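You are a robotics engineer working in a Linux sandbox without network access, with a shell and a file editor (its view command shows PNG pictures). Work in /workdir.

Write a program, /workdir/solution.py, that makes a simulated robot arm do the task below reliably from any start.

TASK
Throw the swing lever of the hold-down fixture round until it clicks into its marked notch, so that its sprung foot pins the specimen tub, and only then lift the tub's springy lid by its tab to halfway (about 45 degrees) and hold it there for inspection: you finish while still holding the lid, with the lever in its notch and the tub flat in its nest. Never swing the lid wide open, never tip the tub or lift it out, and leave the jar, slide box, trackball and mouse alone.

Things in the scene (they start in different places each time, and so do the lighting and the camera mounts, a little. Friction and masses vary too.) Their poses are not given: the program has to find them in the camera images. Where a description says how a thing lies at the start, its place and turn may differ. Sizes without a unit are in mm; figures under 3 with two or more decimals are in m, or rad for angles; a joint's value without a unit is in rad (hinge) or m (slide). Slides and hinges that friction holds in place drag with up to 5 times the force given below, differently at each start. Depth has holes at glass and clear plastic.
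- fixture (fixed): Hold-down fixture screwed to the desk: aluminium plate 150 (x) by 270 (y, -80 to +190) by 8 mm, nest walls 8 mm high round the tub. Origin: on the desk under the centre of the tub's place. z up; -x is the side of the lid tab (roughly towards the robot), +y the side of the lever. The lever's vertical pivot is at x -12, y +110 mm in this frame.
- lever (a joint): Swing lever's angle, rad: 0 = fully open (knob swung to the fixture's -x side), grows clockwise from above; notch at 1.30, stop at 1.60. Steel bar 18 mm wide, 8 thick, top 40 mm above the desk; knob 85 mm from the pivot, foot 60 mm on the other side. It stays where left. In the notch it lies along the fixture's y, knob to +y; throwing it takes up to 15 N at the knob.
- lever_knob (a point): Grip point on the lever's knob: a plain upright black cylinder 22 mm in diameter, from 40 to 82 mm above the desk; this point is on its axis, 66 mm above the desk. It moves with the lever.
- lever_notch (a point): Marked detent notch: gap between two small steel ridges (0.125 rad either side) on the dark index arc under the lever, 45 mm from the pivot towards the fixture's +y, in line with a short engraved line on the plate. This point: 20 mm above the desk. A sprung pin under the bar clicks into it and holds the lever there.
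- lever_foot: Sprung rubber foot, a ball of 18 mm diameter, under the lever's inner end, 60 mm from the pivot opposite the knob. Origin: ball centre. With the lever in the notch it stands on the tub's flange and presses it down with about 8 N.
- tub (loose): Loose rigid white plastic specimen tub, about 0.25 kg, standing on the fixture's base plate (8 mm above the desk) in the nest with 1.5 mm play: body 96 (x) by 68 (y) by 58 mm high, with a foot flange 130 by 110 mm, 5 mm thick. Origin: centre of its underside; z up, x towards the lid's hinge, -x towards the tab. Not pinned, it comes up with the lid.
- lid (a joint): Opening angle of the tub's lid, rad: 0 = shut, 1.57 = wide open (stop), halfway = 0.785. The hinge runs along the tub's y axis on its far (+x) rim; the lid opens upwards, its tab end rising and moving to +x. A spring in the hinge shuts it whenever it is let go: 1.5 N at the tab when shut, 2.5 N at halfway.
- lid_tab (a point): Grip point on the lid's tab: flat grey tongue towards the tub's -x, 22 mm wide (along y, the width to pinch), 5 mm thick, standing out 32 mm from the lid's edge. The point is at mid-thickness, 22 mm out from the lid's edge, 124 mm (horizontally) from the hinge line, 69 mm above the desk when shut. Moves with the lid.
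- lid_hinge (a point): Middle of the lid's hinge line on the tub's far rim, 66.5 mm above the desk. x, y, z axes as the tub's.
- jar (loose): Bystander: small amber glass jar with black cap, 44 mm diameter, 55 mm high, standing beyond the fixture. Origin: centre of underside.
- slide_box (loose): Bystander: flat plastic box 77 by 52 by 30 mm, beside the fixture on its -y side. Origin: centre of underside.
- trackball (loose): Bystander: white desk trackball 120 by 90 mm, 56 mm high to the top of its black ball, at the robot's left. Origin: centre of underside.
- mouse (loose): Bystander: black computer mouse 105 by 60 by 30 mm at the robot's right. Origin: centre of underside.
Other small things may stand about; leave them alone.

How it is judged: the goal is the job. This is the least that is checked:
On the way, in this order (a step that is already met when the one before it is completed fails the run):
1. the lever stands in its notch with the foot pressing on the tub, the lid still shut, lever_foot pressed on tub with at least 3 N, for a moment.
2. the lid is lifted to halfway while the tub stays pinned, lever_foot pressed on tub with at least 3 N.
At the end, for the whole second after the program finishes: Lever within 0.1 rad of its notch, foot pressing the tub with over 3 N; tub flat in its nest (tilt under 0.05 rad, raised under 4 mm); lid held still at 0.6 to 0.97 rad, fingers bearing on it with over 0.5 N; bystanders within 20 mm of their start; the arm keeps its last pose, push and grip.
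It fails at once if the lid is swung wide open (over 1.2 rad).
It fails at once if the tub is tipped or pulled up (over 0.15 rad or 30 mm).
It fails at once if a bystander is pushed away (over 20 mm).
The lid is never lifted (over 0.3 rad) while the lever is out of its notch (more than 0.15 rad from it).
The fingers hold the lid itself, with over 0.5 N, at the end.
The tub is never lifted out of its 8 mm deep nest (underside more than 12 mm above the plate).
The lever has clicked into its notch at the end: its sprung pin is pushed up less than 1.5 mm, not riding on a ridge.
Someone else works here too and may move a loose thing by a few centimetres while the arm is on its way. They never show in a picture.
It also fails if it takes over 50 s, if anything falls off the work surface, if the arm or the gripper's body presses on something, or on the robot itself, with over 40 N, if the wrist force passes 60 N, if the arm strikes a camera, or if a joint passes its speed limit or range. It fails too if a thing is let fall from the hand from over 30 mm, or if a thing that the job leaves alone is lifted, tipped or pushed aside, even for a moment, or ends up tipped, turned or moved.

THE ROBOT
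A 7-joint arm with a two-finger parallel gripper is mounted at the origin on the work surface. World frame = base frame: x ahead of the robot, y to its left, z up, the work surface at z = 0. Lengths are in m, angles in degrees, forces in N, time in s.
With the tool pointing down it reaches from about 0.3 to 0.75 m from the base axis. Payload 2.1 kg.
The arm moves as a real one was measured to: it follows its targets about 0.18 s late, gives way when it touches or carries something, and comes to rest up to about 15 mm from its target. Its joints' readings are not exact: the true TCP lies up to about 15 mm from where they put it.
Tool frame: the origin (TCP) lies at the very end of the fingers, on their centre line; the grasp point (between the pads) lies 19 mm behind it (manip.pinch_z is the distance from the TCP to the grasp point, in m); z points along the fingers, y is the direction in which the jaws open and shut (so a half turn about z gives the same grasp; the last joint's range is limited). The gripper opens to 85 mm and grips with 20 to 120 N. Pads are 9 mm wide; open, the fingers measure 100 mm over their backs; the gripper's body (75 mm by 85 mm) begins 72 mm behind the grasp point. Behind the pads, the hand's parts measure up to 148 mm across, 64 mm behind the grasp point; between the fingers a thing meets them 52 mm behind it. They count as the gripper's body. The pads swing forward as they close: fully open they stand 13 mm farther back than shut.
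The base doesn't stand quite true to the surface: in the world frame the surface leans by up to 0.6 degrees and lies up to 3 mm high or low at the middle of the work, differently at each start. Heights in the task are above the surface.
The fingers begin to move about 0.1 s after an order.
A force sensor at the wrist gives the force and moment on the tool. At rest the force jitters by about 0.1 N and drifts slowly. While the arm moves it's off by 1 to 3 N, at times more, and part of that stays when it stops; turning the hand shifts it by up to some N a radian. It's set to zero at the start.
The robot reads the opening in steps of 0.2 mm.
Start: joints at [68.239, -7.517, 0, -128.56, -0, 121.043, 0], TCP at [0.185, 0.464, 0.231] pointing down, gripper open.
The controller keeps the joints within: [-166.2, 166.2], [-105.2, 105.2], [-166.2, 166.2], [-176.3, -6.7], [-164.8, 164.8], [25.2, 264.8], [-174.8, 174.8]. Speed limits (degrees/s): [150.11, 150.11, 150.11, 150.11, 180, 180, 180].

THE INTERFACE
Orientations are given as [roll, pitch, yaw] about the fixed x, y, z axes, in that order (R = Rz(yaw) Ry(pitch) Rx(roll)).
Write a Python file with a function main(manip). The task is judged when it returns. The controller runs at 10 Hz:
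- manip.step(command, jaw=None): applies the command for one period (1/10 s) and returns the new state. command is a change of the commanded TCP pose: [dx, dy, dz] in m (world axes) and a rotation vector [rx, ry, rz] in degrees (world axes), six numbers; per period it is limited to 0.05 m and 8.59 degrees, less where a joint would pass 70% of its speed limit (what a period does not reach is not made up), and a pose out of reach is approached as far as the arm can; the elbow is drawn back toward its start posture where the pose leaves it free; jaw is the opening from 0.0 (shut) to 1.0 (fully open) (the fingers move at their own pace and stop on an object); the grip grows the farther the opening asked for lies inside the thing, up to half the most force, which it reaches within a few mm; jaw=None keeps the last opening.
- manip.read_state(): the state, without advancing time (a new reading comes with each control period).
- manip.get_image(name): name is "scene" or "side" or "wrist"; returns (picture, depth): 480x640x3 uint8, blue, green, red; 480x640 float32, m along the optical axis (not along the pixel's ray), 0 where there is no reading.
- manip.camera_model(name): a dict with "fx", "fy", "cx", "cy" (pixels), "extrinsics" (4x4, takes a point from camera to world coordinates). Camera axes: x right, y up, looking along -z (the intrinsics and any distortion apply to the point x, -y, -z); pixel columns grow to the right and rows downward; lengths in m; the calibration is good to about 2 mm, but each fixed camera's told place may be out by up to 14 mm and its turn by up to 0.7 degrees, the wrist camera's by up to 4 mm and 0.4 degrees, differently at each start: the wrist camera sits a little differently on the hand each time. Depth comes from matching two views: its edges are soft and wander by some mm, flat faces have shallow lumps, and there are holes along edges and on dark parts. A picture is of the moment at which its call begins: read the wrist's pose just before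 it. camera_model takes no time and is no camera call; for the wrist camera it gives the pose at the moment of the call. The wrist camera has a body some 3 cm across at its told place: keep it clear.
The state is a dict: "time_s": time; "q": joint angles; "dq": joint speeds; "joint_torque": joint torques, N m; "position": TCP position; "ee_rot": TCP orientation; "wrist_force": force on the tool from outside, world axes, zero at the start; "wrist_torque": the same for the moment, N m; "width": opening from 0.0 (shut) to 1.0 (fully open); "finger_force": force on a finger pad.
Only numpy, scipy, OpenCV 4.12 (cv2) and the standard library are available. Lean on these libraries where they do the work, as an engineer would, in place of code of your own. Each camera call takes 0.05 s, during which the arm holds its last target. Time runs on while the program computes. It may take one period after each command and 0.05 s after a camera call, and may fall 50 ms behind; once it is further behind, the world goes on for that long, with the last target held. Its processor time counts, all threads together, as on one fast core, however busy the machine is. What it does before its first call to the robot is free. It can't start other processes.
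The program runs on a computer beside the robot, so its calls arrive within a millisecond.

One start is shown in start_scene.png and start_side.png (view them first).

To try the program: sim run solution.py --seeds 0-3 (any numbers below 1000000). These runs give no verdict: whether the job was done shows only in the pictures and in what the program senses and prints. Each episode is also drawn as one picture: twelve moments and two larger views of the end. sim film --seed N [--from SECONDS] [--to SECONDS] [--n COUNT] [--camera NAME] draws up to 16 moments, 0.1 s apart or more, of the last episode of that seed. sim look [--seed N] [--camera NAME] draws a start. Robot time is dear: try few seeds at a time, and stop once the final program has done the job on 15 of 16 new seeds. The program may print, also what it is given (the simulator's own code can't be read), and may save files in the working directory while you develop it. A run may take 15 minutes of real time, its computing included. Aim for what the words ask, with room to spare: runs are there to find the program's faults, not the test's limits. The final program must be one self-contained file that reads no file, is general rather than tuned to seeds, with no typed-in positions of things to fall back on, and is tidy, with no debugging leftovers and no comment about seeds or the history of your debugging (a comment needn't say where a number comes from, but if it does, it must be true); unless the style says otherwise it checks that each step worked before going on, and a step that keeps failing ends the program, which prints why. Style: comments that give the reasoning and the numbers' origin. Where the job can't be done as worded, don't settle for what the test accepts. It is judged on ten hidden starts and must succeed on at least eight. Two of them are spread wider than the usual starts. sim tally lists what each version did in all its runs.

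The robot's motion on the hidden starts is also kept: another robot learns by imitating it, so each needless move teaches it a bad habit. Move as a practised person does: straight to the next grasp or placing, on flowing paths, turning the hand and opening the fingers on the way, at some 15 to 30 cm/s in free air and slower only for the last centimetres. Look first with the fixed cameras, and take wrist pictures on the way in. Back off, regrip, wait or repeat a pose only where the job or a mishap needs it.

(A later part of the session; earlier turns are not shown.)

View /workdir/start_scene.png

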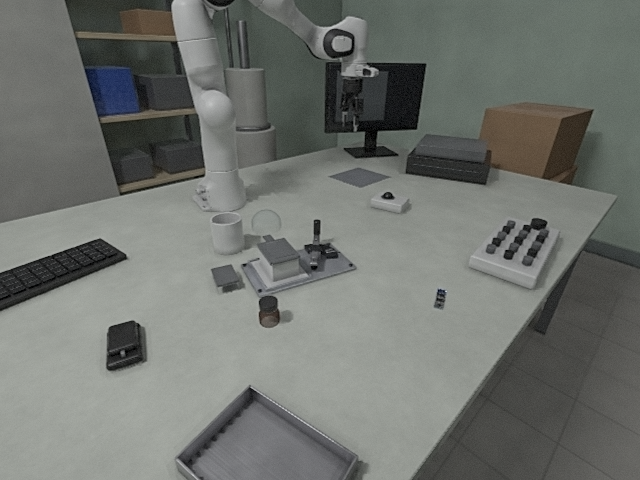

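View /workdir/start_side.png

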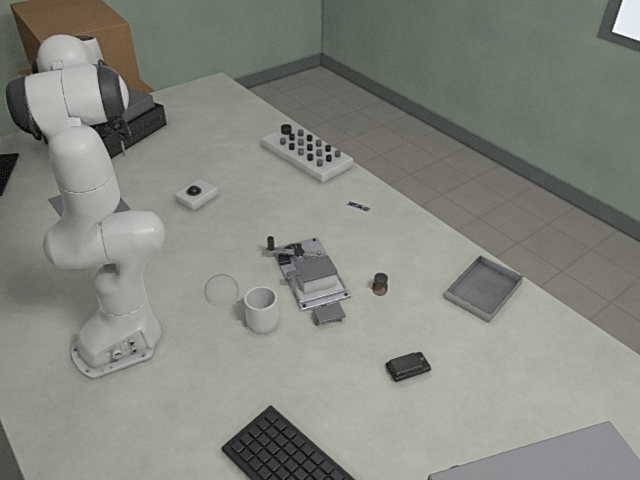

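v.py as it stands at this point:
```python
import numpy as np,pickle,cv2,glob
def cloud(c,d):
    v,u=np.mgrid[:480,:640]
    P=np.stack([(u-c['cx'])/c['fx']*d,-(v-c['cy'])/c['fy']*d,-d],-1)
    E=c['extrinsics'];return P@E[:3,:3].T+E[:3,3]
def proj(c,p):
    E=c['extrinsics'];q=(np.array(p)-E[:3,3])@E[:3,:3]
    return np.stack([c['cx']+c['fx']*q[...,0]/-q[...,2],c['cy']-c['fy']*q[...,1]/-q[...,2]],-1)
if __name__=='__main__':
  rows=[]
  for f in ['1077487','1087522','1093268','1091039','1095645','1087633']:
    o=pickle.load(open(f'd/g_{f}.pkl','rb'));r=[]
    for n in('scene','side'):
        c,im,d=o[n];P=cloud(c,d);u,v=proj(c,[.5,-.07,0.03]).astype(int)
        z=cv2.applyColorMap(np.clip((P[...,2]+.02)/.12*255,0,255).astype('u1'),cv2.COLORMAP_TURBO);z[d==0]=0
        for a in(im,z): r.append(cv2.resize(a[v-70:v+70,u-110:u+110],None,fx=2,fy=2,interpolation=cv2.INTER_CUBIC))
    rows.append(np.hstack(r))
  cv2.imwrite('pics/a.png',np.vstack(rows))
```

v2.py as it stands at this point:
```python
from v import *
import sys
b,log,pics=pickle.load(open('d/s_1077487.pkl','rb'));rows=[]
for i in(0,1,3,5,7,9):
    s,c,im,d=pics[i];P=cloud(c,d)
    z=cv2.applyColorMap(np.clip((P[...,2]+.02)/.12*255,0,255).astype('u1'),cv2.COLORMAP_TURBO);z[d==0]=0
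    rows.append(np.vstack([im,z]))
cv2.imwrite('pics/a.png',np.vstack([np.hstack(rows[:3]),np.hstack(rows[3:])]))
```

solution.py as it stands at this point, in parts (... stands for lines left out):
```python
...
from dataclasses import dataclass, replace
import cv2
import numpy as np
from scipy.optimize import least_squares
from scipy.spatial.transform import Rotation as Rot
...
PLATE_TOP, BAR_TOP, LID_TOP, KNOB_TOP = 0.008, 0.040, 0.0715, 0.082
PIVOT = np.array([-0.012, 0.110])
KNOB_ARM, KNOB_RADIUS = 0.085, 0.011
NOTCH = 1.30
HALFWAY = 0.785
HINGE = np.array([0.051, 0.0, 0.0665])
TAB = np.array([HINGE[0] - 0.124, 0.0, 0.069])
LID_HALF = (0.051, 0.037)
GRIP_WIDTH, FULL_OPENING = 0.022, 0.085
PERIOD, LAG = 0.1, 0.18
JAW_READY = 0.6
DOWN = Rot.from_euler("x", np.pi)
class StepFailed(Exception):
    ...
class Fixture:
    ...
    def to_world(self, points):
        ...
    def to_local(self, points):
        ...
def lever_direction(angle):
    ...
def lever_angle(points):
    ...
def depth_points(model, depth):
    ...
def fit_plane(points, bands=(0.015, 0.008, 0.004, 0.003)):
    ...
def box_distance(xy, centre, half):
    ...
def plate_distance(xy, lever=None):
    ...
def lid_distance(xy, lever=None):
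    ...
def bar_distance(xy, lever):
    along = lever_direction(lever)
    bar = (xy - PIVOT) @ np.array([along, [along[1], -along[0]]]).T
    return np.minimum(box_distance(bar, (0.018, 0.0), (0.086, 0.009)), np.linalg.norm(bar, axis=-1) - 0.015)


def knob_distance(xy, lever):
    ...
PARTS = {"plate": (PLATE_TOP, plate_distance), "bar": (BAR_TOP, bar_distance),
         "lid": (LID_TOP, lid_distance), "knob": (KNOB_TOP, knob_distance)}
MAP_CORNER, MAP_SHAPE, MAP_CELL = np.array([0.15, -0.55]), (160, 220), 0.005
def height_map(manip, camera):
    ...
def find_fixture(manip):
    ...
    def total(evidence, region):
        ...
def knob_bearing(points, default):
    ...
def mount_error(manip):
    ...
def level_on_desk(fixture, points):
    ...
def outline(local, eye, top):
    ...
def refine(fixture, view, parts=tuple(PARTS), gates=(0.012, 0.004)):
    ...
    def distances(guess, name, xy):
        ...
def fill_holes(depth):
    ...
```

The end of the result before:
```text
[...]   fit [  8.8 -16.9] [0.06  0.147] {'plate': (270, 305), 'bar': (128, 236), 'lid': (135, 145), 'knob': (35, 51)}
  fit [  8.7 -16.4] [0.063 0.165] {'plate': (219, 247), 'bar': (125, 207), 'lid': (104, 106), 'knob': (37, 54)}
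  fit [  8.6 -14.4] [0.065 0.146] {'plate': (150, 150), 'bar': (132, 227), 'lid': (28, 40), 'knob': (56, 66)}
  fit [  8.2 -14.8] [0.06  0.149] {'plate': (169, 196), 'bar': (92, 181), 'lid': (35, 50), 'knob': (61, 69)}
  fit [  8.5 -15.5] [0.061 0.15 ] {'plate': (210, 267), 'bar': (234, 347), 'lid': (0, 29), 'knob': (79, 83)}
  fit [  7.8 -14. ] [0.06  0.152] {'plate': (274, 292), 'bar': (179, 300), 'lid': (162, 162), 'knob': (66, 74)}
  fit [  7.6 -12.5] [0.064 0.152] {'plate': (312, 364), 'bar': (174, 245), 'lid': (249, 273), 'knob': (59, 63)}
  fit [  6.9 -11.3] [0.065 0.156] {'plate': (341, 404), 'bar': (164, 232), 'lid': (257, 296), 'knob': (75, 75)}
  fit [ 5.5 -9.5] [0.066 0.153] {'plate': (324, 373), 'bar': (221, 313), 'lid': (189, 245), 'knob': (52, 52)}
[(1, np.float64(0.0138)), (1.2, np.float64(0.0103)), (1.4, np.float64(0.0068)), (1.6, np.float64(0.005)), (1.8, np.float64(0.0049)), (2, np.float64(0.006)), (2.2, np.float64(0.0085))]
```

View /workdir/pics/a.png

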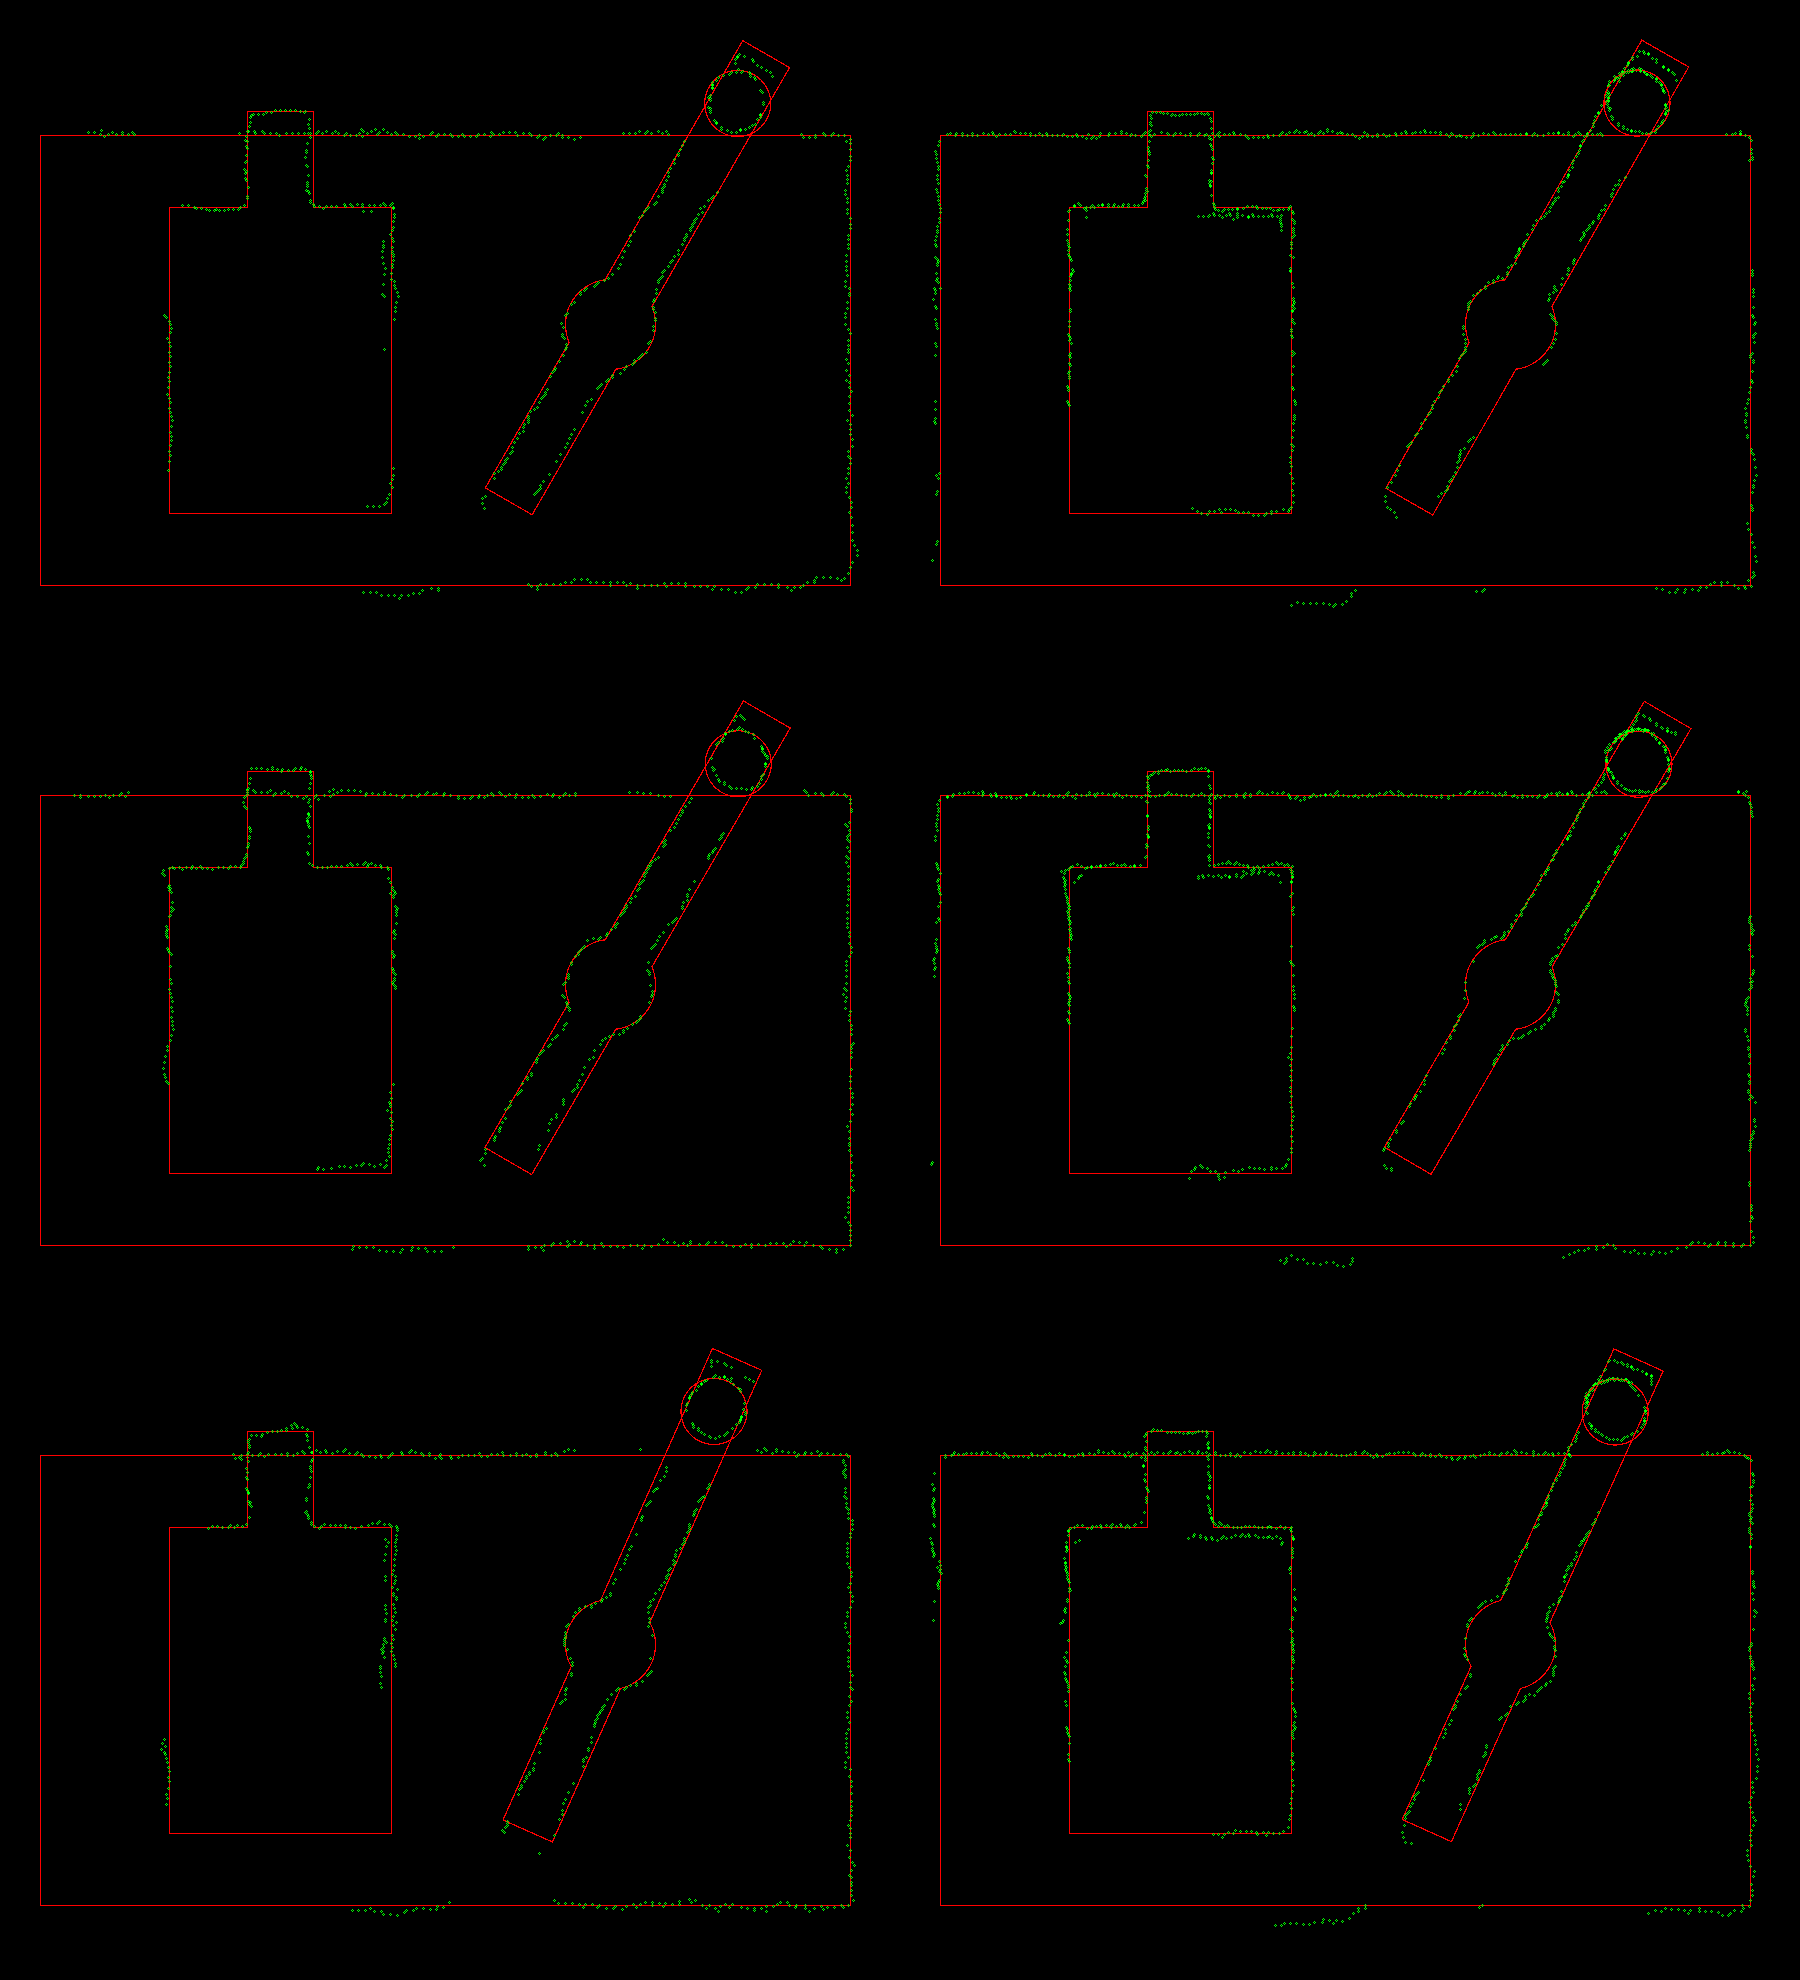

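```bash
cd /workdir; sed -i 's/(0.018, 0.0), (0.086, 0.009)/(0.0145, 0.0), (0.0855, 0.009)/' solution.py; cp solution.py vis.py; cat > mot.py <<'E'


def capped(vector, limit):
    return vector * min(1.0, limit / max(np.linalg.norm(vector), 1e-9))


class Arm:
    def __init__(self, manip):
        self.manip = manip
        self.state = manip.read_state()
        self.sent = self.position, self.rotation
        self.wanted = [self.sent] * 3
        self.trim, self.turn_trim = np.zeros(3), np.zeros(3)
        self.force_zero = np.zeros(3)
        self.mount = mount_error(manip)
        print("mount", self.mount)  #D

    @property
    def position(self):
        return np.array(self.state["position"])

    @property
    def rotation(self):
        return Rot.from_euler("xyz", self.state["ee_rot"], degrees=True)

    @property
    def force(self):
        return self.state["wrist_force"] - self.force_zero

    def step(self, position, rotation, jaw=None, gain=0.0, turn_gain=None):
        target = position + self.trim, Rot.from_rotvec(self.turn_trim) * rotation
        shift = capped(target[0] - self.sent[0], 0.04)
        turn = capped((target[1] * self.sent[1].inv()).as_rotvec(), np.radians(8))
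        self.state = self.manip.step(np.r_[shift, np.degrees(turn)], jaw=jaw)
        self.sent = self.sent[0] + shift, Rot.from_rotvec(turn) * self.sent[1]
        self.wanted = self.wanted[1:] + [(position, rotation)]
        (p0, r0), (p1, r1) = self.wanted[:2]
        share = 2 - LAG / PERIOD
        turn_error = (r0 * self.rotation.inv()).as_rotvec() + share * (r1 * r0.inv()).as_rotvec()
        self.trim = capped(self.trim + gain * (p0 + share * (p1 - p0) - self.position), 0.04)
        self.turn_trim = capped(self.turn_trim + (gain if turn_gain is None else turn_gain) * turn_error, 0.06)

    def hold(self, jaw=None, gain=0.0):
        self.step(*self.wanted[-1], jaw, gain)

    def view(self):
        self.state = self.manip.read_state()
        model = dict(self.manip.camera_model("wrist"))
        model["extrinsics"] = np.array(model["extrinsics"])
        model["extrinsics"][:3, 3] -= self.rotation.apply(self.mount)
        return depth_points(model, fill_holes(self.manip.get_image("wrist")[1])), model["extrinsics"][:3, 3]

    def holding(self):
        return abs(self.state["width"] * FULL_OPENING - GRIP_WIDTH) < 0.005 and self.state["finger_force"] > 3

    def grip(self):
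        self.force_zero = np.array(self.state["wrist_force"])
        for _ in range(12):
            self.hold(jaw=0.15)
            if self.state["finger_force"] > 25:
                break
        return self.holding()

    def release(self):
        for _ in range(10):
            self.hold(jaw=JAW_READY)
            if self.state["width"] * FULL_OPENING > GRIP_WIDTH + 0.005:
                break


def knob_pose(fixture, angle):
    position = fixture.to_world(np.append(PIVOT + KNOB_ARM * lever_direction(angle), 0.055))
    return position, fixture.turn * Rot.from_euler("z", NOTCH - angle) * DOWN


def tab_pose(fixture):
    tab = fixture.to_world(TAB)
    lean = np.radians(np.interp(np.linalg.norm(tab[:2]), [0.35, 0.62], [10, 33]))
    rotation = fixture.turn * Rot.from_euler("y", -lean) * DOWN
    return tab + rotation.apply([0, 0, 0.013]), rotation


class Job:
    def __init__(self, manip):
        self.fixture = find_fixture(manip)
        self.arm = Arm(manip)

    def look(self, parts, gates=(0.012, 0.004)):
        fixture = refine(self.fixture, self.arm.view(), parts, gates)
        if fixture is not None:
            self.fixture = fixture
        return fixture is not None

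    def approach(self, grasp, via, looks):
        arm = self.arm
        start, start_rotation = arm.wanted[-1]
        goal, rotation = grasp(self.fixture)
        u = np.linspace(0, 1, 200)
        weights = np.stack([(1 - u) ** 3, 3 * u * (1 - u) ** 2, 3 * u * u * (1 - u), u ** 3], 1)
        looks, seen = list(looks), False
        done = speed = 0.0
        while done < 1:
            new_goal, new_rotation = grasp(self.fixture)
            goal = goal + 0.5 * (new_goal - goal)
            rotation = Rot.from_rotvec(0.4 * (new_rotation * rotation.inv()).as_rotvec()) * rotation
            path = weights @ np.array([start, via, goal - rotation.apply([0, 0, 0.12]), goal])
            run = np.r_[0, np.cumsum(np.linalg.norm(np.diff(path, axis=0), axis=1))]
            left = (1 - done) * run[-1]
            speed = min(speed + 0.07, 0.28, 0.025 + 2.2 * left)
            done = min(1.0, done + speed * PERIOD / run[-1])
            turned = min(1.0, done * run[-1] / (run[-1] - 0.03))
            turn = (rotation * start_rotation.inv()).as_rotvec() * turned ** 2 * (3 - 2 * turned)
            arm.step(np.array([np.interp(done * run[-1], run, axis) for axis in path.T]),
                     Rot.from_rotvec(turn) * start_rotation, JAW_READY, gain=0.25 if left < 0.06 else 0.0)
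            if looks and left < looks[0][0]:
                seen = self.look(*looks.pop(0)[1:]) or seen
        for _ in range(12):
            miss = rotation.inv().apply(arm.position - goal)
            print("  miss", arm.state["time_s"], (miss * 1e3).round(1))  #D
            if (np.abs(miss) < [0.002, 0.002, 0.007]).all():
                break
            arm.hold(gain=0.3)
        return seen

    def throw_lever(self):
        arm = self.arm
        parts = ("plate", "bar", "knob")
        via = knob_pose(self.fixture, self.fixture.lever)[0] + [0, 0, 0.16]
        wide = (0.035, 0.012, 0.004)
        self.approach(lambda fixture: knob_pose(fixture, fixture.lever), via,
                      [(0.17, parts, wide), (0.09, parts, wide), (0.05, parts)])
        print("grip", arm.grip(), arm.state["time_s"])
        wanted = self.fixture.lever
        offset = wanted - lever_angle(self.fixture.to_local(arm.position))
        rate = 0
        for i in range(30):
            rate = min(rate + 0.3, 0.9, 0.15 + 2.5 * (NOTCH - wanted))
            wanted = min(NOTCH, wanted + rate * PERIOD)
            arm.step(*knob_pose(self.fixture, wanted), gain=0.15)
            L = self.fixture.to_local(arm.position)
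            angle = lever_angle(L) + offset
            Ri = arm.rotation.inv()
            print(f"{wanted:.3f} {angle:.3f} r{np.linalg.norm(L[:2]-PIVOT)*1e3:.1f} z{L[2]*1e3:.1f}", Ri.apply(arm.force).round(1), Ri.apply(arm.trim * 1e3).round(1), round(arm.state["wrist_torque"][2], 2), round(arm.state["width"] * 85, 1), round(arm.state["finger_force"]))
            if i in (6, 12, 18, 24, 29):
                self.look(("plate", "bar"))
        arm.trim *= 0.3
        arm.release()

    def lift_lid(self):
        arm = self.arm
        via = arm.position + self.fixture.turn.apply([-0.02, 0, 0.12])
        parts = ("plate", "bar", "lid")
        self.approach(tab_pose, via, [(0.15, parts), (0.08, parts), (0.04, ("lid",))])
        print("grip", arm.grip(), arm.state["time_s"])
        start, rot = arm.position, arm.rotation
        hinge = self.fixture.to_world(HINGE)
        arm.view()
        for u in np.minimum(np.arange(1, 29) / 18, 1):
            wanted = HALFWAY * u * u * (3 - 2 * u)
            swing = Rot.from_rotvec(self.fixture.turn.apply([0, wanted, 0]))
            arm.step(hinge + swing.apply(start - hinge), swing * rot, gain=0.15)
            L = self.fixture.to_local(arm.position) - HINGE
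            Ri = (swing * self.fixture.turn).inv()
            print(f"{wanted:.3f} {np.arctan2(L[2],-L[0]):.3f} r{np.hypot(L[0],L[2])*1e3:.1f} y{L[1]*1e3:.1f}", Ri.apply(arm.force).round(1), Ri.apply(arm.trim * 1e3).round(1), round(arm.state["width"] * 85, 1), round(arm.state["finger_force"]))
        arm.view()


def main(manip):
    job = Job(manip)
    job.throw_lever()
    job.lift_lid()
E
cat > wrap.py <<'E'

_main=main
def main(m):
    import pickle
    np.set_printoptions(suppress=True,linewidth=200)
    log=[];pics=[]
    class P:
        pinch_z=m.pinch_z
        def read_state(s):return m.read_state()
        def camera_model(s,n):return m.camera_model(n)
        def step(s,c,jaw=None):
            r=m.step(c,jaw=jaw);log.append((c,jaw,r));return r
        def get_image(s,n):
            a=(m.read_state(),m.camera_model(n));r=m.get_image(n);pics.append(a+tuple(r));return r
    nm='d/r_%d.pkl'%(m.camera_model('scene')['extrinsics'][0][3]*1e6);print(nm)
    try:_main(P())
    finally:pickle.dump((log,pics),open(nm,'wb'))
E
cat vis.py mot.py wrap.py > dev.py; sim run dev.py --seeds 0-1
```

```text
seed 0: ran (14.28 s, 0.18 s of it while the program computed)
  peaks (forces smoothed over 0.04 s; joint_speed as a share of its limit): {'wrist_N': 18.78, 'joint_speed': 0.65}
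  printed:
    d/r_1077487.pkl
    coarse 0.8719512195121951
    mount [ 0.00255316 -0.00082336  0.        ]
      fit [12.4 -7. ] [0.055 0.243] {'plate': (225, 268), 'bar': (103, 176), 'knob': (34, 54)}
      fit [-1.4 -0.5] [-0.003  0.247] {'plate': (212, 214), 'bar': (201, 237), 'knob': (43, 59)}
      fit [-0.4  1.2] [0.004 0.247] {'plate': (239, 239), 'bar': (227, 292), 'knob': (64, 68)}
      miss 3.5833 [ 0.7 -0.3 -7.7]
      miss 3.6833 [ 0.7  0.6 -3.8]
    grip True 4.0833
    0.277 0.248 r86.9 z55.4 [-3.7 -3.4 -5.4] [8.3 4.9 2.4] -0.1 19.0 66
    0.337 0.249 r86.8 z55.4 [-4.9 -4.5 -6.6] [8.  5.2 2.5] -0.01 19.0 66
    0.427 0.258 r86.9 z55.5 [-2.1 -2.9  0.3] [8.2 5.3 2.5] 0.33 19.0 65
    0.517 0.310 r86.7 z55.5 [-1.6 -2.7  0.2] [8.6 5.1 2.6] 0.29 19.0 65
    0.607 0.385 r86.6 z55.6 [-1.7 -2.2 -0.3] [9.4 4.7 2.8] 0.28 19.0 65
    0.697 0.468 r86.5 z55.6 [-3.3 -0.6 -1.4] [10.2  4.1  2.9] 0.28 19.0 65
    0.787 0.557 r86.3 z55.6 [-2.7 -1.2 -0.4] [11.   3.4  3. ] 0.25 19.0 65
      fit [0.1 1. ] [0.004 0.351] {'plate': (214, 214), 'bar': (84, 255)}
    0.877 0.685 r84.9 z55.7 [-2.1 -1.8 -2.1] [11.4  2.2  3.1] 0.17 19.0 65
    0.967 0.754 r84.7 z55.7 [-2.5 -0.2 -0.8] [11.8  1.4  3.1] 0.33 19.0 65
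    1.057 0.824 r84.5 z55.7 [-5.3 -0.2  0.3] [12.4  0.4  3.2] 0.62 19.0 65
    1.133 0.909 r84.3 z55.7 [-2.9  1.  -1.2] [13.  -0.8  3.3] 0.55 19.0 65
    1.190 0.998 r84.1 z55.7 [-3.3  0.5 -1. ] [13.5 -2.   3.4] 0.46 19.0 65
    1.232 1.068 r83.9 z55.7 [-4.8  1.1 -1.1] [13.9 -3.1  3.4] 0.62 19.0 65
      fit [-0.1 -2. ] [-0.001  0.568] {'plate': (216, 224), 'bar': (62, 257)}
    1.264 1.152 r85.5 z55.6 [-4.4  2.2 -2.5] [13.8 -4.4  3.5] 0.45 19.0 65
    1.288 1.194 r85.4 z55.5 [-2.9  2.1 -2.8] [13.8 -5.1  3.6] 0.4 19.0 65
    1.300 1.233 r85.3 z55.5 [-2.7  2.9 -2.3] [13.7 -5.6  3.7] 0.3 19.0 65
    1.300 1.263 r85.3 z55.5 [-3.   2.8 -2.5] [13.5 -5.9  3.8] 0.24 19.0 65
    1.300 1.275 r85.2 z55.5 [-3.5  2.6 -2.3] [13.4 -6.1  3.9] 0.33 19.0 65
    1.300 1.281 r85.3 z55.4 [-3.5  2.6 -2.4] [13.2 -6.1  3.9] 0.34 19.0 65
      fit [-0.4 -0.5] [-0.003  0.728] {'plate': (213, 213), 'bar': (65, 253)}
    1.300 1.283 r85.7 z55.5 [-3.3  3.2 -2.6] [13.  -6.1  4. ] 0.33 19.0 65
    1.300 1.285 r85.7 z55.5 [-3.5  3.3 -3.1] [12.8 -6.1  4. ] 0.37 19.0 65
    1.300 1.285 r85.7 z55.4 [-4.   3.5 -3.9] [12.6 -6.   4.1] 0.34 19.0 65
    1.300 1.286 r85.7 z55.4 [-4.4  3.9 -4.8] [12.4 -5.9  4.1] 0.33 19.0 65
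    1.300 1.286 r85.7 z55.4 [-4.9  3.9 -5.4] [12.2 -5.7  4.2] 0.3 19.0 65
    1.300 1.286 r85.7 z55.3 [-5.1  4.2 -6.2] [12.1 -5.6  4.2] 0.27 19.0 66
      fit [-0.2 -0.1] [-0.001  0.912] {'plate': (216, 216), 'bar': (68, 257)}
    1.300 1.289 r85.7 z55.5 [-4.4  3.7 -5.2] [11.8 -5.6  4.3] 0.18 19.0 65
    1.300 1.290 r85.7 z55.4 [-5.2  4.2 -6.7] [11.6 -5.5  4.3] 0.18 19.0 66
    1.300 1.290 r85.7 z55.4 [-4.6  4.1 -6.1] [11.3 -5.4  4.4] 0.17 19.0 66
    1.300 1.290 r85.7 z55.4 [-4.7  3.9 -6.1] [11.1 -5.3  4.4] 0.14 19.0 66
    1.300 1.290 r85.7 z55.4 [-4.   3.7 -5.9] [10.8 -5.1  4.5] 0.13 19.0 66
      fit [ 0.4 -0.1] [0.003 1.07 ] {'plate': (216, 217), 'bar': (81, 255)}
      fit [-2.4 -0.5] [-0.004  1.305] {'plate': (376, 437), 'bar': (235, 307), 'lid': (261, 339)}
      fit [-1.8  2.2] [-0.001  1.305] {'plate': (423, 507), 'bar': (233, 302), 'lid': (198, 264)}
      fit [-2.6 -0.2] [0.007 1.305] {'lid': (203, 210)}
      miss 9.5833 [-3.1 -0.4 -7.8]
      miss 9.6833 [-1.6  1.6 -3. ]
    grip True 10.0833
    0.007 -0.094 r116.6 y1.3 [-8.8 -0.6  3.6] [10.1  1.9 -2. ] 18.4 59
    0.027 -0.098 r116.4 y1.7 [-11.4  -3.    8.2] [ 9.9  1.7 -1.4] 18.4 59
    0.058 -0.101 r113.8 y2.3 [-15.5  -1.7  10.1] [ 9.4  1.5 -0.9] 18.4 60
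    0.099 -0.098 r113.6 y2.5 [-13.   -1.5   6.7] [8.9 1.3 0.1] 18.4 59
    0.148 -0.094 r113.6 y2.4 [-5.2 -1.2  1.3] [8.2 1.  1.6] 18.4 59
    0.204 -0.079 r113.8 y2.5 [-2.3 -0.4 -1.5] [7.3 0.8 3.5] 18.4 59
    0.264 -0.036 r113.5 y2.0 [-2.6  0.  -2.3] [6.2 0.7 5.5] 18.4 59
    0.327 0.038 r112.9 y1.4 [-0.3 -0.  -2.1] [4.9 0.6 7.2] 18.4 59
    0.393 0.132 r112.1 y0.6 [ 1.6  0.1 -1.3] [3.6 0.7 8.1] 18.4 59
    0.458 0.239 r111.9 y-0.2 [ 5.5  1.1 -2.6] [2.3 0.8 8.3] 18.4 59
    0.521 0.351 r112.5 y-0.8 [ 5.6  3.5 -2.9] [1.3 1.1 7.7] 18.4 59
    0.581 0.428 r114.7 y-1.4 [ 6.4  1.5 -3.5] [0.7 1.5 6.8] 18.4 59
    0.637 0.483 r116.1 y-1.5 [ 8.4  0.8 -3.7] [0.3 1.8 6.1] 18.4 59
    0.686 0.528 r116.0 y-2.0 [ 7.5  0.6 -2.9] [0.  2.3 5.6] 18.4 59
    0.727 0.566 r115.1 y-2.6 [ 6.5  0.3 -1.5] [-0.4  2.8  5.4] 18.4 59
    0.758 0.598 r113.6 y-3.1 [ 7.8  0.1 -1.3] [-1.   3.4  5.3] 18.4 59
    0.778 0.626 r112.0 y-3.4 [ 6.8 -0.3 -2.7] [-1.8  4.1  5.4] 18.4 59
    0.785 0.645 r111.3 y-3.7 [ 5.8 -0.6 -1.5] [-2.7  4.8  5.7] 18.4 59
    0.785 0.663 r111.4 y-3.8 [ 4.9 -1.4 -2.7] [-3.6  5.5  6. ] 18.4 59
    0.785 0.678 r111.4 y-3.7 [ 4.8 -1.1 -2.7] [-4.4  6.2  6.2] 18.4 59
    0.785 0.690 r111.4 y-3.4 [ 4.7 -1.  -2.7] [-5.2  6.9  6.1] 18.4 59
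    0.785 0.697 r111.5 y-3.1 [ 5.  -1.  -2.7] [-5.9  7.5  6. ] 18.4 59
    0.785 0.700 r111.5 y-2.9 [ 4.5 -1.5 -3. ] [-6.7  8.1  5.8] 18.4 59
    0.785 0.698 r111.6 y-2.8 [ 4.2 -1.4 -2.8] [-7.4  8.6  5.6] 18.4 59
    0.785 0.694 r111.7 y-2.7 [ 3.7 -2.  -2.7] [-8.2  9.2  5.5] 18.4 59
    0.785 0.690 r111.7 y-2.7 [ 3.5 -2.5 -2.7] [-8.9  9.7  5.5] 18.4 59
    0.785 0.687 r111.7 y-2.6 [ 3.2 -2.5 -2.6] [-9.7 10.3  5.5] 18.4 59
    0.785 0.687 r111.8 y-2.5 [ 4.  -2.6 -2.6] [-10.4  10.8   5.5] 18.4 59
seed 1: ran (14.0 s, 0.2 s of it while the program computed)
  peaks (forces smoothed over 0.04 s; joint_speed as a share of its limit): {'wrist_N': 11.67, 'joint_speed': 0.38}
  printed:
    d/r_1087522.pkl
    coarse 0.7220543806646526
    mount [0.0020117  0.00334636 0.        ]
      fit [2.  1.9] [0.001 0.257] {'plate': (230, 233), 'bar': (115, 227), 'knob': (27, 50)}
      fit [-0.6  0.9] [0.006 0.249] {'plate': (224, 259), 'bar': (203, 396), 'knob': (47, 55)}
      fit [-0.7  1. ] [-0.003  0.25 ] {'plate': (238, 302), 'bar': (233, 288), 'knob': (57, 62)}
      miss 2.6 [ 0.3  0.7 -7.6]
      miss 2.7 [ 0.2  0.5 -3.5]
    grip True 3.1
    0.280 0.250 r86.9 z54.9 [-1.4 -2.8 -6. ] [ 0.4 -1.8  3.9] -0.16 19.0 66
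    0.340 0.250 r86.9 z54.9 [-2.1 -2.8 -6.9] [ 0.3 -1.5  3.9] -0.07 19.0 66
    0.430 0.257 r87.0 z55.0 [1.  0.7 1.1] [ 0.5 -1.2  3.9] 0.32 19.0 65
    0.520 0.301 r86.9 z55.0 [ 2.4 -0.   2. ] [ 1.  -0.9  3.9] 0.44 19.0 65
    0.610 0.374 r86.8 z55.1 [ 1.8 -0.6  2.3] [ 1.7 -0.7  3.9] 0.41 19.0 65
    0.700 0.462 r86.7 z55.1 [ 0.7 -1.8  0.7] [ 2.4 -0.6  3.9] 0.35 19.0 65
    0.790 0.552 r86.5 z55.1 [ 1.8 -1.4  0.2] [ 3.1 -0.5  4. ] 0.39 19.0 65
      fit [-0.6  1.9] [0.002 0.353] {'plate': (205, 205), 'bar': (82, 251)}
    0.880 0.678 r84.3 z55.3 [-0.9 -3.   1.6] [ 3.3 -0.7  4. ] 0.26 19.0 65
    0.970 0.753 r84.1 z55.3 [ 1.  -2.5 -0.6] [ 3.7 -0.8  4. ] 0.39 19.0 65
    1.060 0.826 r84.0 z55.3 [-0.9 -1.1 -0.1] [ 4.4 -1.3  4.1] 0.66 19.0 65
    1.135 0.915 r83.8 z55.3 [-1.6 -0.1 -0.2] [ 5.  -1.8  4.1] 0.54 19.0 65
    1.191 1.004 r83.6 z55.3 [-0.9 -0.2 -1.8] [ 5.6 -2.5  4.1] 0.47 19.0 65
    1.234 1.074 r83.4 z55.3 [-2.6 -0.7 -1.4] [ 6.1 -3.1  4.2] 0.63 19.0 65
      fit [ 0.9 -1.8] [0.002 0.628] {'plate': (219, 304), 'bar': (62, 248)}
    1.265 1.158 r85.0 z55.2 [-1.8  0.5 -2.5] [ 6.2 -3.9  4.2] 0.4 19.0 65
    1.289 1.200 r84.9 z55.2 [-1.7  0.9 -0.9] [ 6.3 -4.3  4.2] 0.34 19.0 65
    1.300 1.237 r84.8 z55.2 [-2.   0.5 -2.1] [ 6.4 -4.6  4.2] 0.26 19.0 65
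    1.300 1.264 r84.8 z55.1 [-1.8  0.9 -1.6] [ 6.4 -4.8  4.3] 0.22 19.0 65
    1.300 1.273 r84.8 z55.1 [-2.9  1.2 -2.1] [ 6.5 -4.9  4.3] 0.33 19.0 65
    1.300 1.279 r84.7 z55.1 [-2.5  0.5 -1.8] [ 6.6 -5.   4.3] 0.33 19.0 65
      fit [ 1.1 -0.7] [0.007 0.856] {'plate': (191, 287), 'bar': (68, 532)}
    1.300 1.287 r85.4 z55.3 [-2.7  0.3 -1.9] [ 6.6 -5.   4.3] 0.27 19.0 65
    1.300 1.287 r85.4 z55.3 [-2.7  0.6 -2.5] [ 6.6 -5.1  4.3] 0.29 19.0 65
    1.300 1.287 r85.4 z55.2 [-2.8  0.8 -2.8] [ 6.6 -5.   4.3] 0.3 19.0 65
    1.300 1.287 r85.5 z55.2 [-2.7  1.  -3.3] [ 6.6 -4.9  4.4] 0.32 19.0 65
    1.300 1.287 r85.5 z55.2 [-2.9  1.2 -3.4] [ 6.6 -4.9  4.4] 0.31 19.0 66
    1.300 1.287 r85.5 z55.2 [-2.2  1.3 -3.2] [ 6.6 -4.8  4.4] 0.3 19.0 65
      fit [-0.4 -0.1] [-0.003  1.029] {'plate': (205, 294), 'bar': (80, 539)}
    1.300 1.288 r85.5 z55.3 [-1.9  1.1 -2.5] [ 6.5 -4.7  4.5] 0.28 19.0 65
    1.300 1.288 r85.5 z55.2 [-2.5  1.5 -3.1] [ 6.5 -4.6  4.5] 0.28 19.0 65
    1.300 1.289 r85.5 z55.2 [-2.7  1.5 -3.9] [ 6.4 -4.5  4.6] 0.24 19.0 66
    1.300 1.289 r85.5 z55.2 [-3.2  1.6 -4.7] [ 6.4 -4.5  4.6] 0.2 19.0 66
    1.300 1.289 r85.5 z55.2 [-3.4  1.9 -4.9] [ 6.4 -4.4  4.6] 0.15 19.0 66
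      fit [0.8 0.1] [0.004 1.112] {'plate': (194, 284), 'bar': (91, 538)}
      fit [-3.1 -1.5] [-0.011  1.305] {'plate': (356, 469), 'bar': (223, 636), 'lid': (236, 281)}
      fit [-1.4  1.7] [0.001 1.308] {'plate': (446, 514), 'bar': (241, 308), 'lid': (198, 283)}
      fit [-2.1  0.5] [0.006 1.308] {'lid': (225, 226)}
      miss 8.6 [-1.6 -2.2 -4.9]
      miss 8.7 [-3.3 -1.1 -1. ]
      miss 8.8 [-4.2 -0.3  1. ]
      miss 8.9 [-4.4  0.4  1.5]
      miss 9.0 [-4.2  1.   1.5]
      miss 9.1 [-4.   1.6  1.5]
      miss 9.2 [-3.2  2.1  1.3]
      miss 9.3 [-1.9  2.2  1. ]
      miss 9.4 [-0.4  1.7  0.6]
    grip True 9.8
    0.007 -0.077 r118.4 y1.4 [-5.  -0.1  5.6] [ 6.9 -2.3  1.6] 18.1 59
    0.027 -0.077 r118.4 y1.3 [-4.8  0.9  6.4] [ 6.6 -2.4  1.7] 18.1 59
    0.058 -0.075 r118.4 y1.1 [-3.3  2.3  4.1] [ 6.5 -2.4  2.1] 18.1 59
    0.099 -0.072 r118.5 y0.9 [-0.7  2.6  0.2] [ 6.4 -2.4  2.8] 18.1 59
    0.148 -0.064 r118.5 y0.5 [-0.7  2.3 -0.6] [ 6.1 -2.3  4.1] 18.1 59
    0.204 -0.038 r118.5 y0.1 [-1.4  2.7  0.2] [ 5.6 -2.1  5.6] 18.1 59
    0.264 0.014 r118.2 y-0.6 [-1.1  1.5 -1.7] [ 4.9 -1.9  7.1] 18.1 59
    0.327 0.088 r117.8 y-1.2 [ 0.3  1.7 -1.6] [ 4.2 -1.5  8.3] 18.1 59
    0.393 0.188 r117.2 y-1.9 [ 4.2  1.7 -2.5] [ 3.4 -1.   8.7] 18.1 59
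    0.458 0.305 r116.6 y-2.5 [ 5.   2.3 -1.2] [ 2.7 -0.5  8.1] 18.1 59
    0.521 0.393 r117.7 y-2.9 [ 6.4  1.1 -0.7] [2.3 0.1 7.1] 18.1 59
    0.581 0.450 r118.7 y-3.1 [ 5.3  0.3 -1.8] [2.1 0.7 6.3] 18.1 59
    0.637 0.495 r118.5 y-3.4 [ 7.3 -0.2 -2.1] [1.8 1.4 5.7] 18.1 59
    0.686 0.534 r117.4 y-3.6 [ 6.8 -0.1 -0.7] [1.4 2.1 5.4] 18.1 59
    0.727 0.568 r116.5 y-3.7 [ 5.6  0.3 -1.1] [0.9 2.9 5.5] 18.1 59
    0.758 0.601 r116.6 y-4.0 [ 4.3 -1.6 -1.4] [0.5 3.6 5.7] 18.1 59
    0.778 0.636 r116.7 y-4.2 [ 2.6 -1.8 -0.7] [0.  4.4 6. ] 18.1 59
    0.785 0.665 r116.7 y-4.3 [ 2.2 -2.3 -1.2] [-0.3  5.3  6.4] 18.1 59
    0.785 0.685 r116.6 y-4.4 [ 1.8 -2.2 -0.9] [-0.6  6.1  6.6] 18.1 59
    0.785 0.697 r116.6 y-4.4 [ 0.9 -2.4 -1.1] [-0.9  6.9  6.8] 18.1 59
    0.785 0.706 r116.6 y-4.4 [ 1.6 -2.8 -1.1] [-1.2  7.8  6.8] 18.1 59
    0.785 0.712 r116.6 y-4.2 [ 2.  -2.9 -1.3] [-1.4  8.6  6.7] 18.1 59
    0.785 0.714 r116.6 y-4.1 [ 1.6 -3.  -1.5] [-1.7  9.4  6.6] 18.1 59
    0.785 0.714 r116.6 y-4.0 [ 1.3 -3.3 -1.3] [-2.  10.1  6.5] 18.1 59
    0.785 0.713 r116.6 y-3.9 [ 1.  -3.8 -1.3] [-2.3 10.9  6.4] 18.1 59
    0.785 0.713 r116.6 y-3.8 [ 0.5 -4.  -1.3] [-2.5 11.6  6.3] 18.1 59
    0.785 0.712 r116.6 y-3.7 [ 0.2 -4.1 -1.2] [-2.8 12.4  6.2] 18.1 59
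    0.785 0.712 r116.6 y-3.6 [-0.2 -4.2 -1.1] [-3.1 13.1  6.1] 18.1 59
seed 0 drawn, picture: /workdir/pics/film_11_0.png
seed 1 drawn, picture: /workdir/pics/film_11_1.png
2 run
```

View /workdir/pics/film_11_0.png

```bash
cd /workdir; cat > v2.py <<'E'
from v import *
import sys,co
log,pics=pickle.load(open(sys.argv[1],'rb'));rows=[]
for i in eval(sys.argv[2]):
    s,c,im,d=pics[i];P=cloud(c,d)
    z=cv2.applyColorMap(np.clip((P[...,2]+.01)/.11*255,0,255).astype('u1'),cv2.COLORMAP_TURBO);z[d==0]=0
    rows.append(np.vstack([im,z]))
cv2.imwrite('pics/a.png',np.hstack(rows))
E
python3 v2.py d/r_1077487.pkl 10,-2,-1
```

View /workdir/pics/a.png

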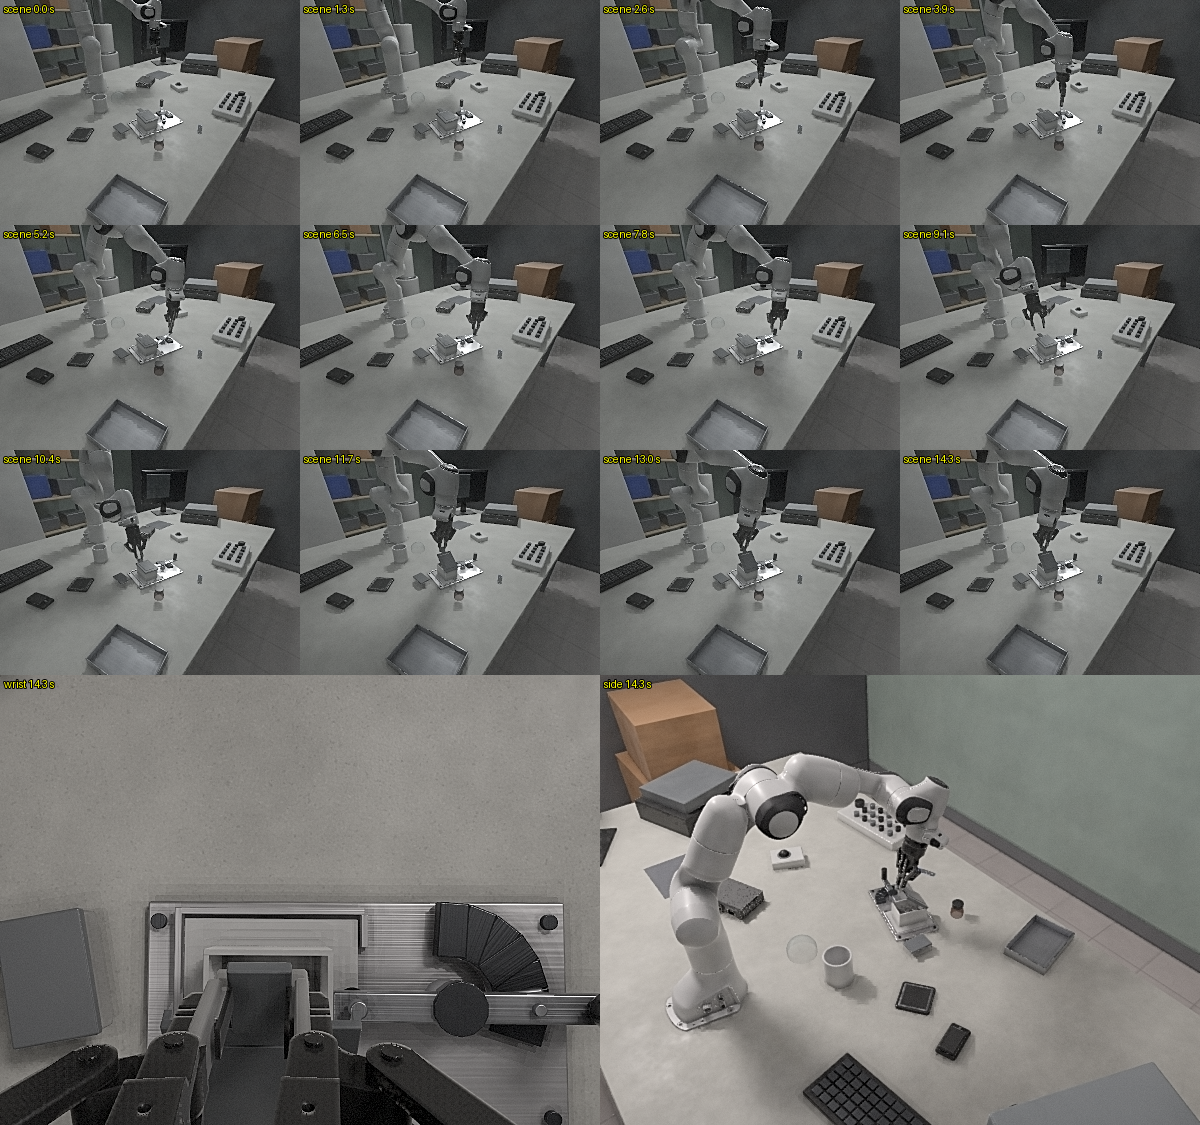

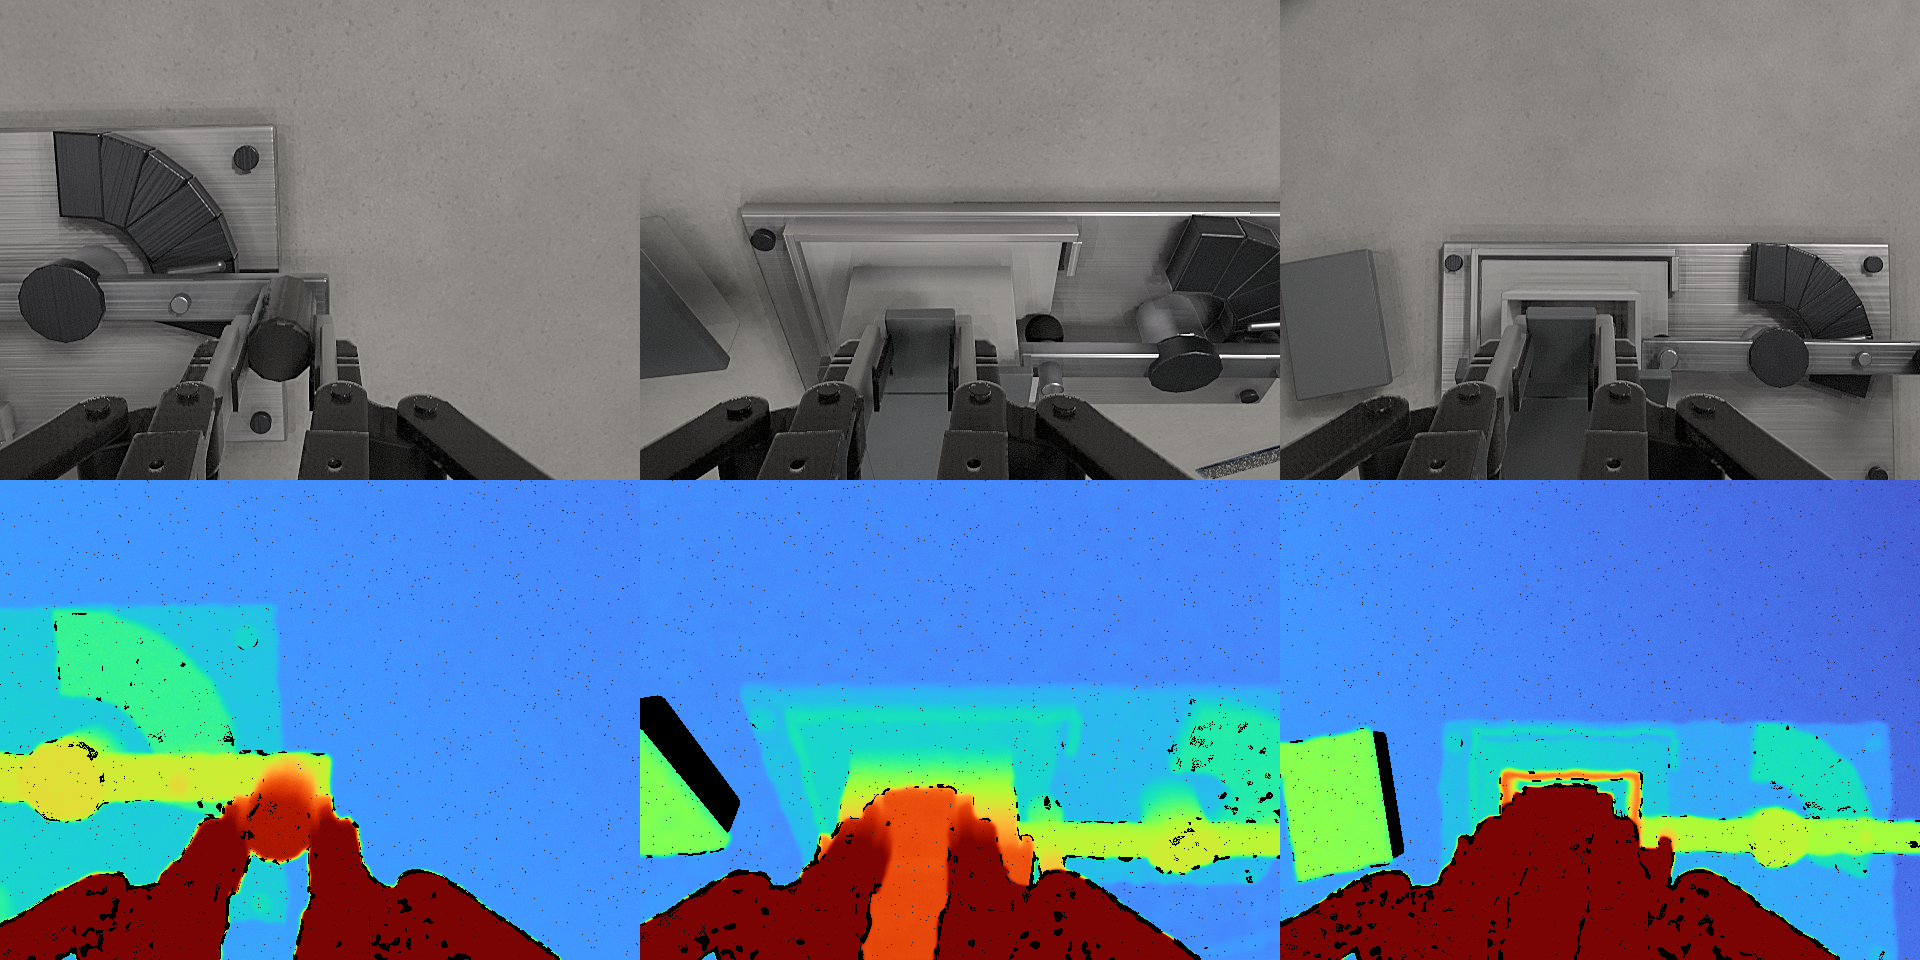

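```bash
cd /workdir; cat > fr.py <<'E'
import numpy as np,pickle,glob
from scipy.spatial.transform import Rotation as Rot
np.set_printoptions(suppress=True,precision=3,linewidth=200)
DH=[(0,.333,0),(0,0,-90),(0,.316,90),(.0825,0,90),(-.0825,.384,-90),(0,0,90),(.088,0,90)]
def jac(q,tcp):
    R=np.eye(3);p=np.zeros(3);J=[]
    for (a,d,al),x in zip(DH,q):
        p=p+a*R[:,0];R=R@Rot.from_euler('XZ',[al,x],degrees=True).as_matrix();p=p+d*R[:,2];J.append(np.r_[np.cross(R[:,2],tcp-p),R[:,2]])
    return np.array(J).T,(tcp-p)@R
for f in sorted(glob.glob('d/r_*')):
    log,pics=pickle.load(open(f,'rb'));s=pics[0][0];p=s['position'];R=Rot.from_euler('xyz',s['ee_rot'],degrees=True);A=[];B=[];C=[]
    for c,j,s in log:
        p=p+c[:3];R=Rot.from_rotvec(c[3:],degrees=True)*R;J,t=jac(s['q'],s['position'])
        e=np.r_[p-s['position'],(R*Rot.from_euler('xyz',s['ee_rot'],degrees=True).inv()).as_rotvec()];W=np.array([1,1,1,.3,.3,.3])
        if s['finger_force']<1:A.append(W[:,None]*np.c_[J*np.tanh(s['dq']/.5),J*np.radians(s['dq']),np.r_[c[:3],np.radians(c[3:])]]);B.append(W*e)
    A=np.vstack(A);B=np.hstack(B);k=np.linalg.lstsq(A,B,rcond=None)[0];k2=np.linalg.lstsq(A[:,7:],B,rcond=None)[0]
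    print(t,np.degrees(k[:7]),k[7:],np.std(A@k-B),np.std(A[:,7:]@k2-B))
E
python3 fr.py
```

```text
[-0.    -0.     0.298] [-0.043  0.295  0.192  0.436  0.864  0.288  1.239] [0.035 0.095 0.015 0.113 0.027 0.091 0.041 1.329] 0.0034684002068535854 0.0038797538221837817
[-0.    -0.     0.298] [0.239 0.225 0.274 0.176 0.468 0.459 1.225] [0.029 0.104 0.046 0.129 0.059 0.127 0.079 1.166] 0.002890957367897286 0.0033386426293050197
```

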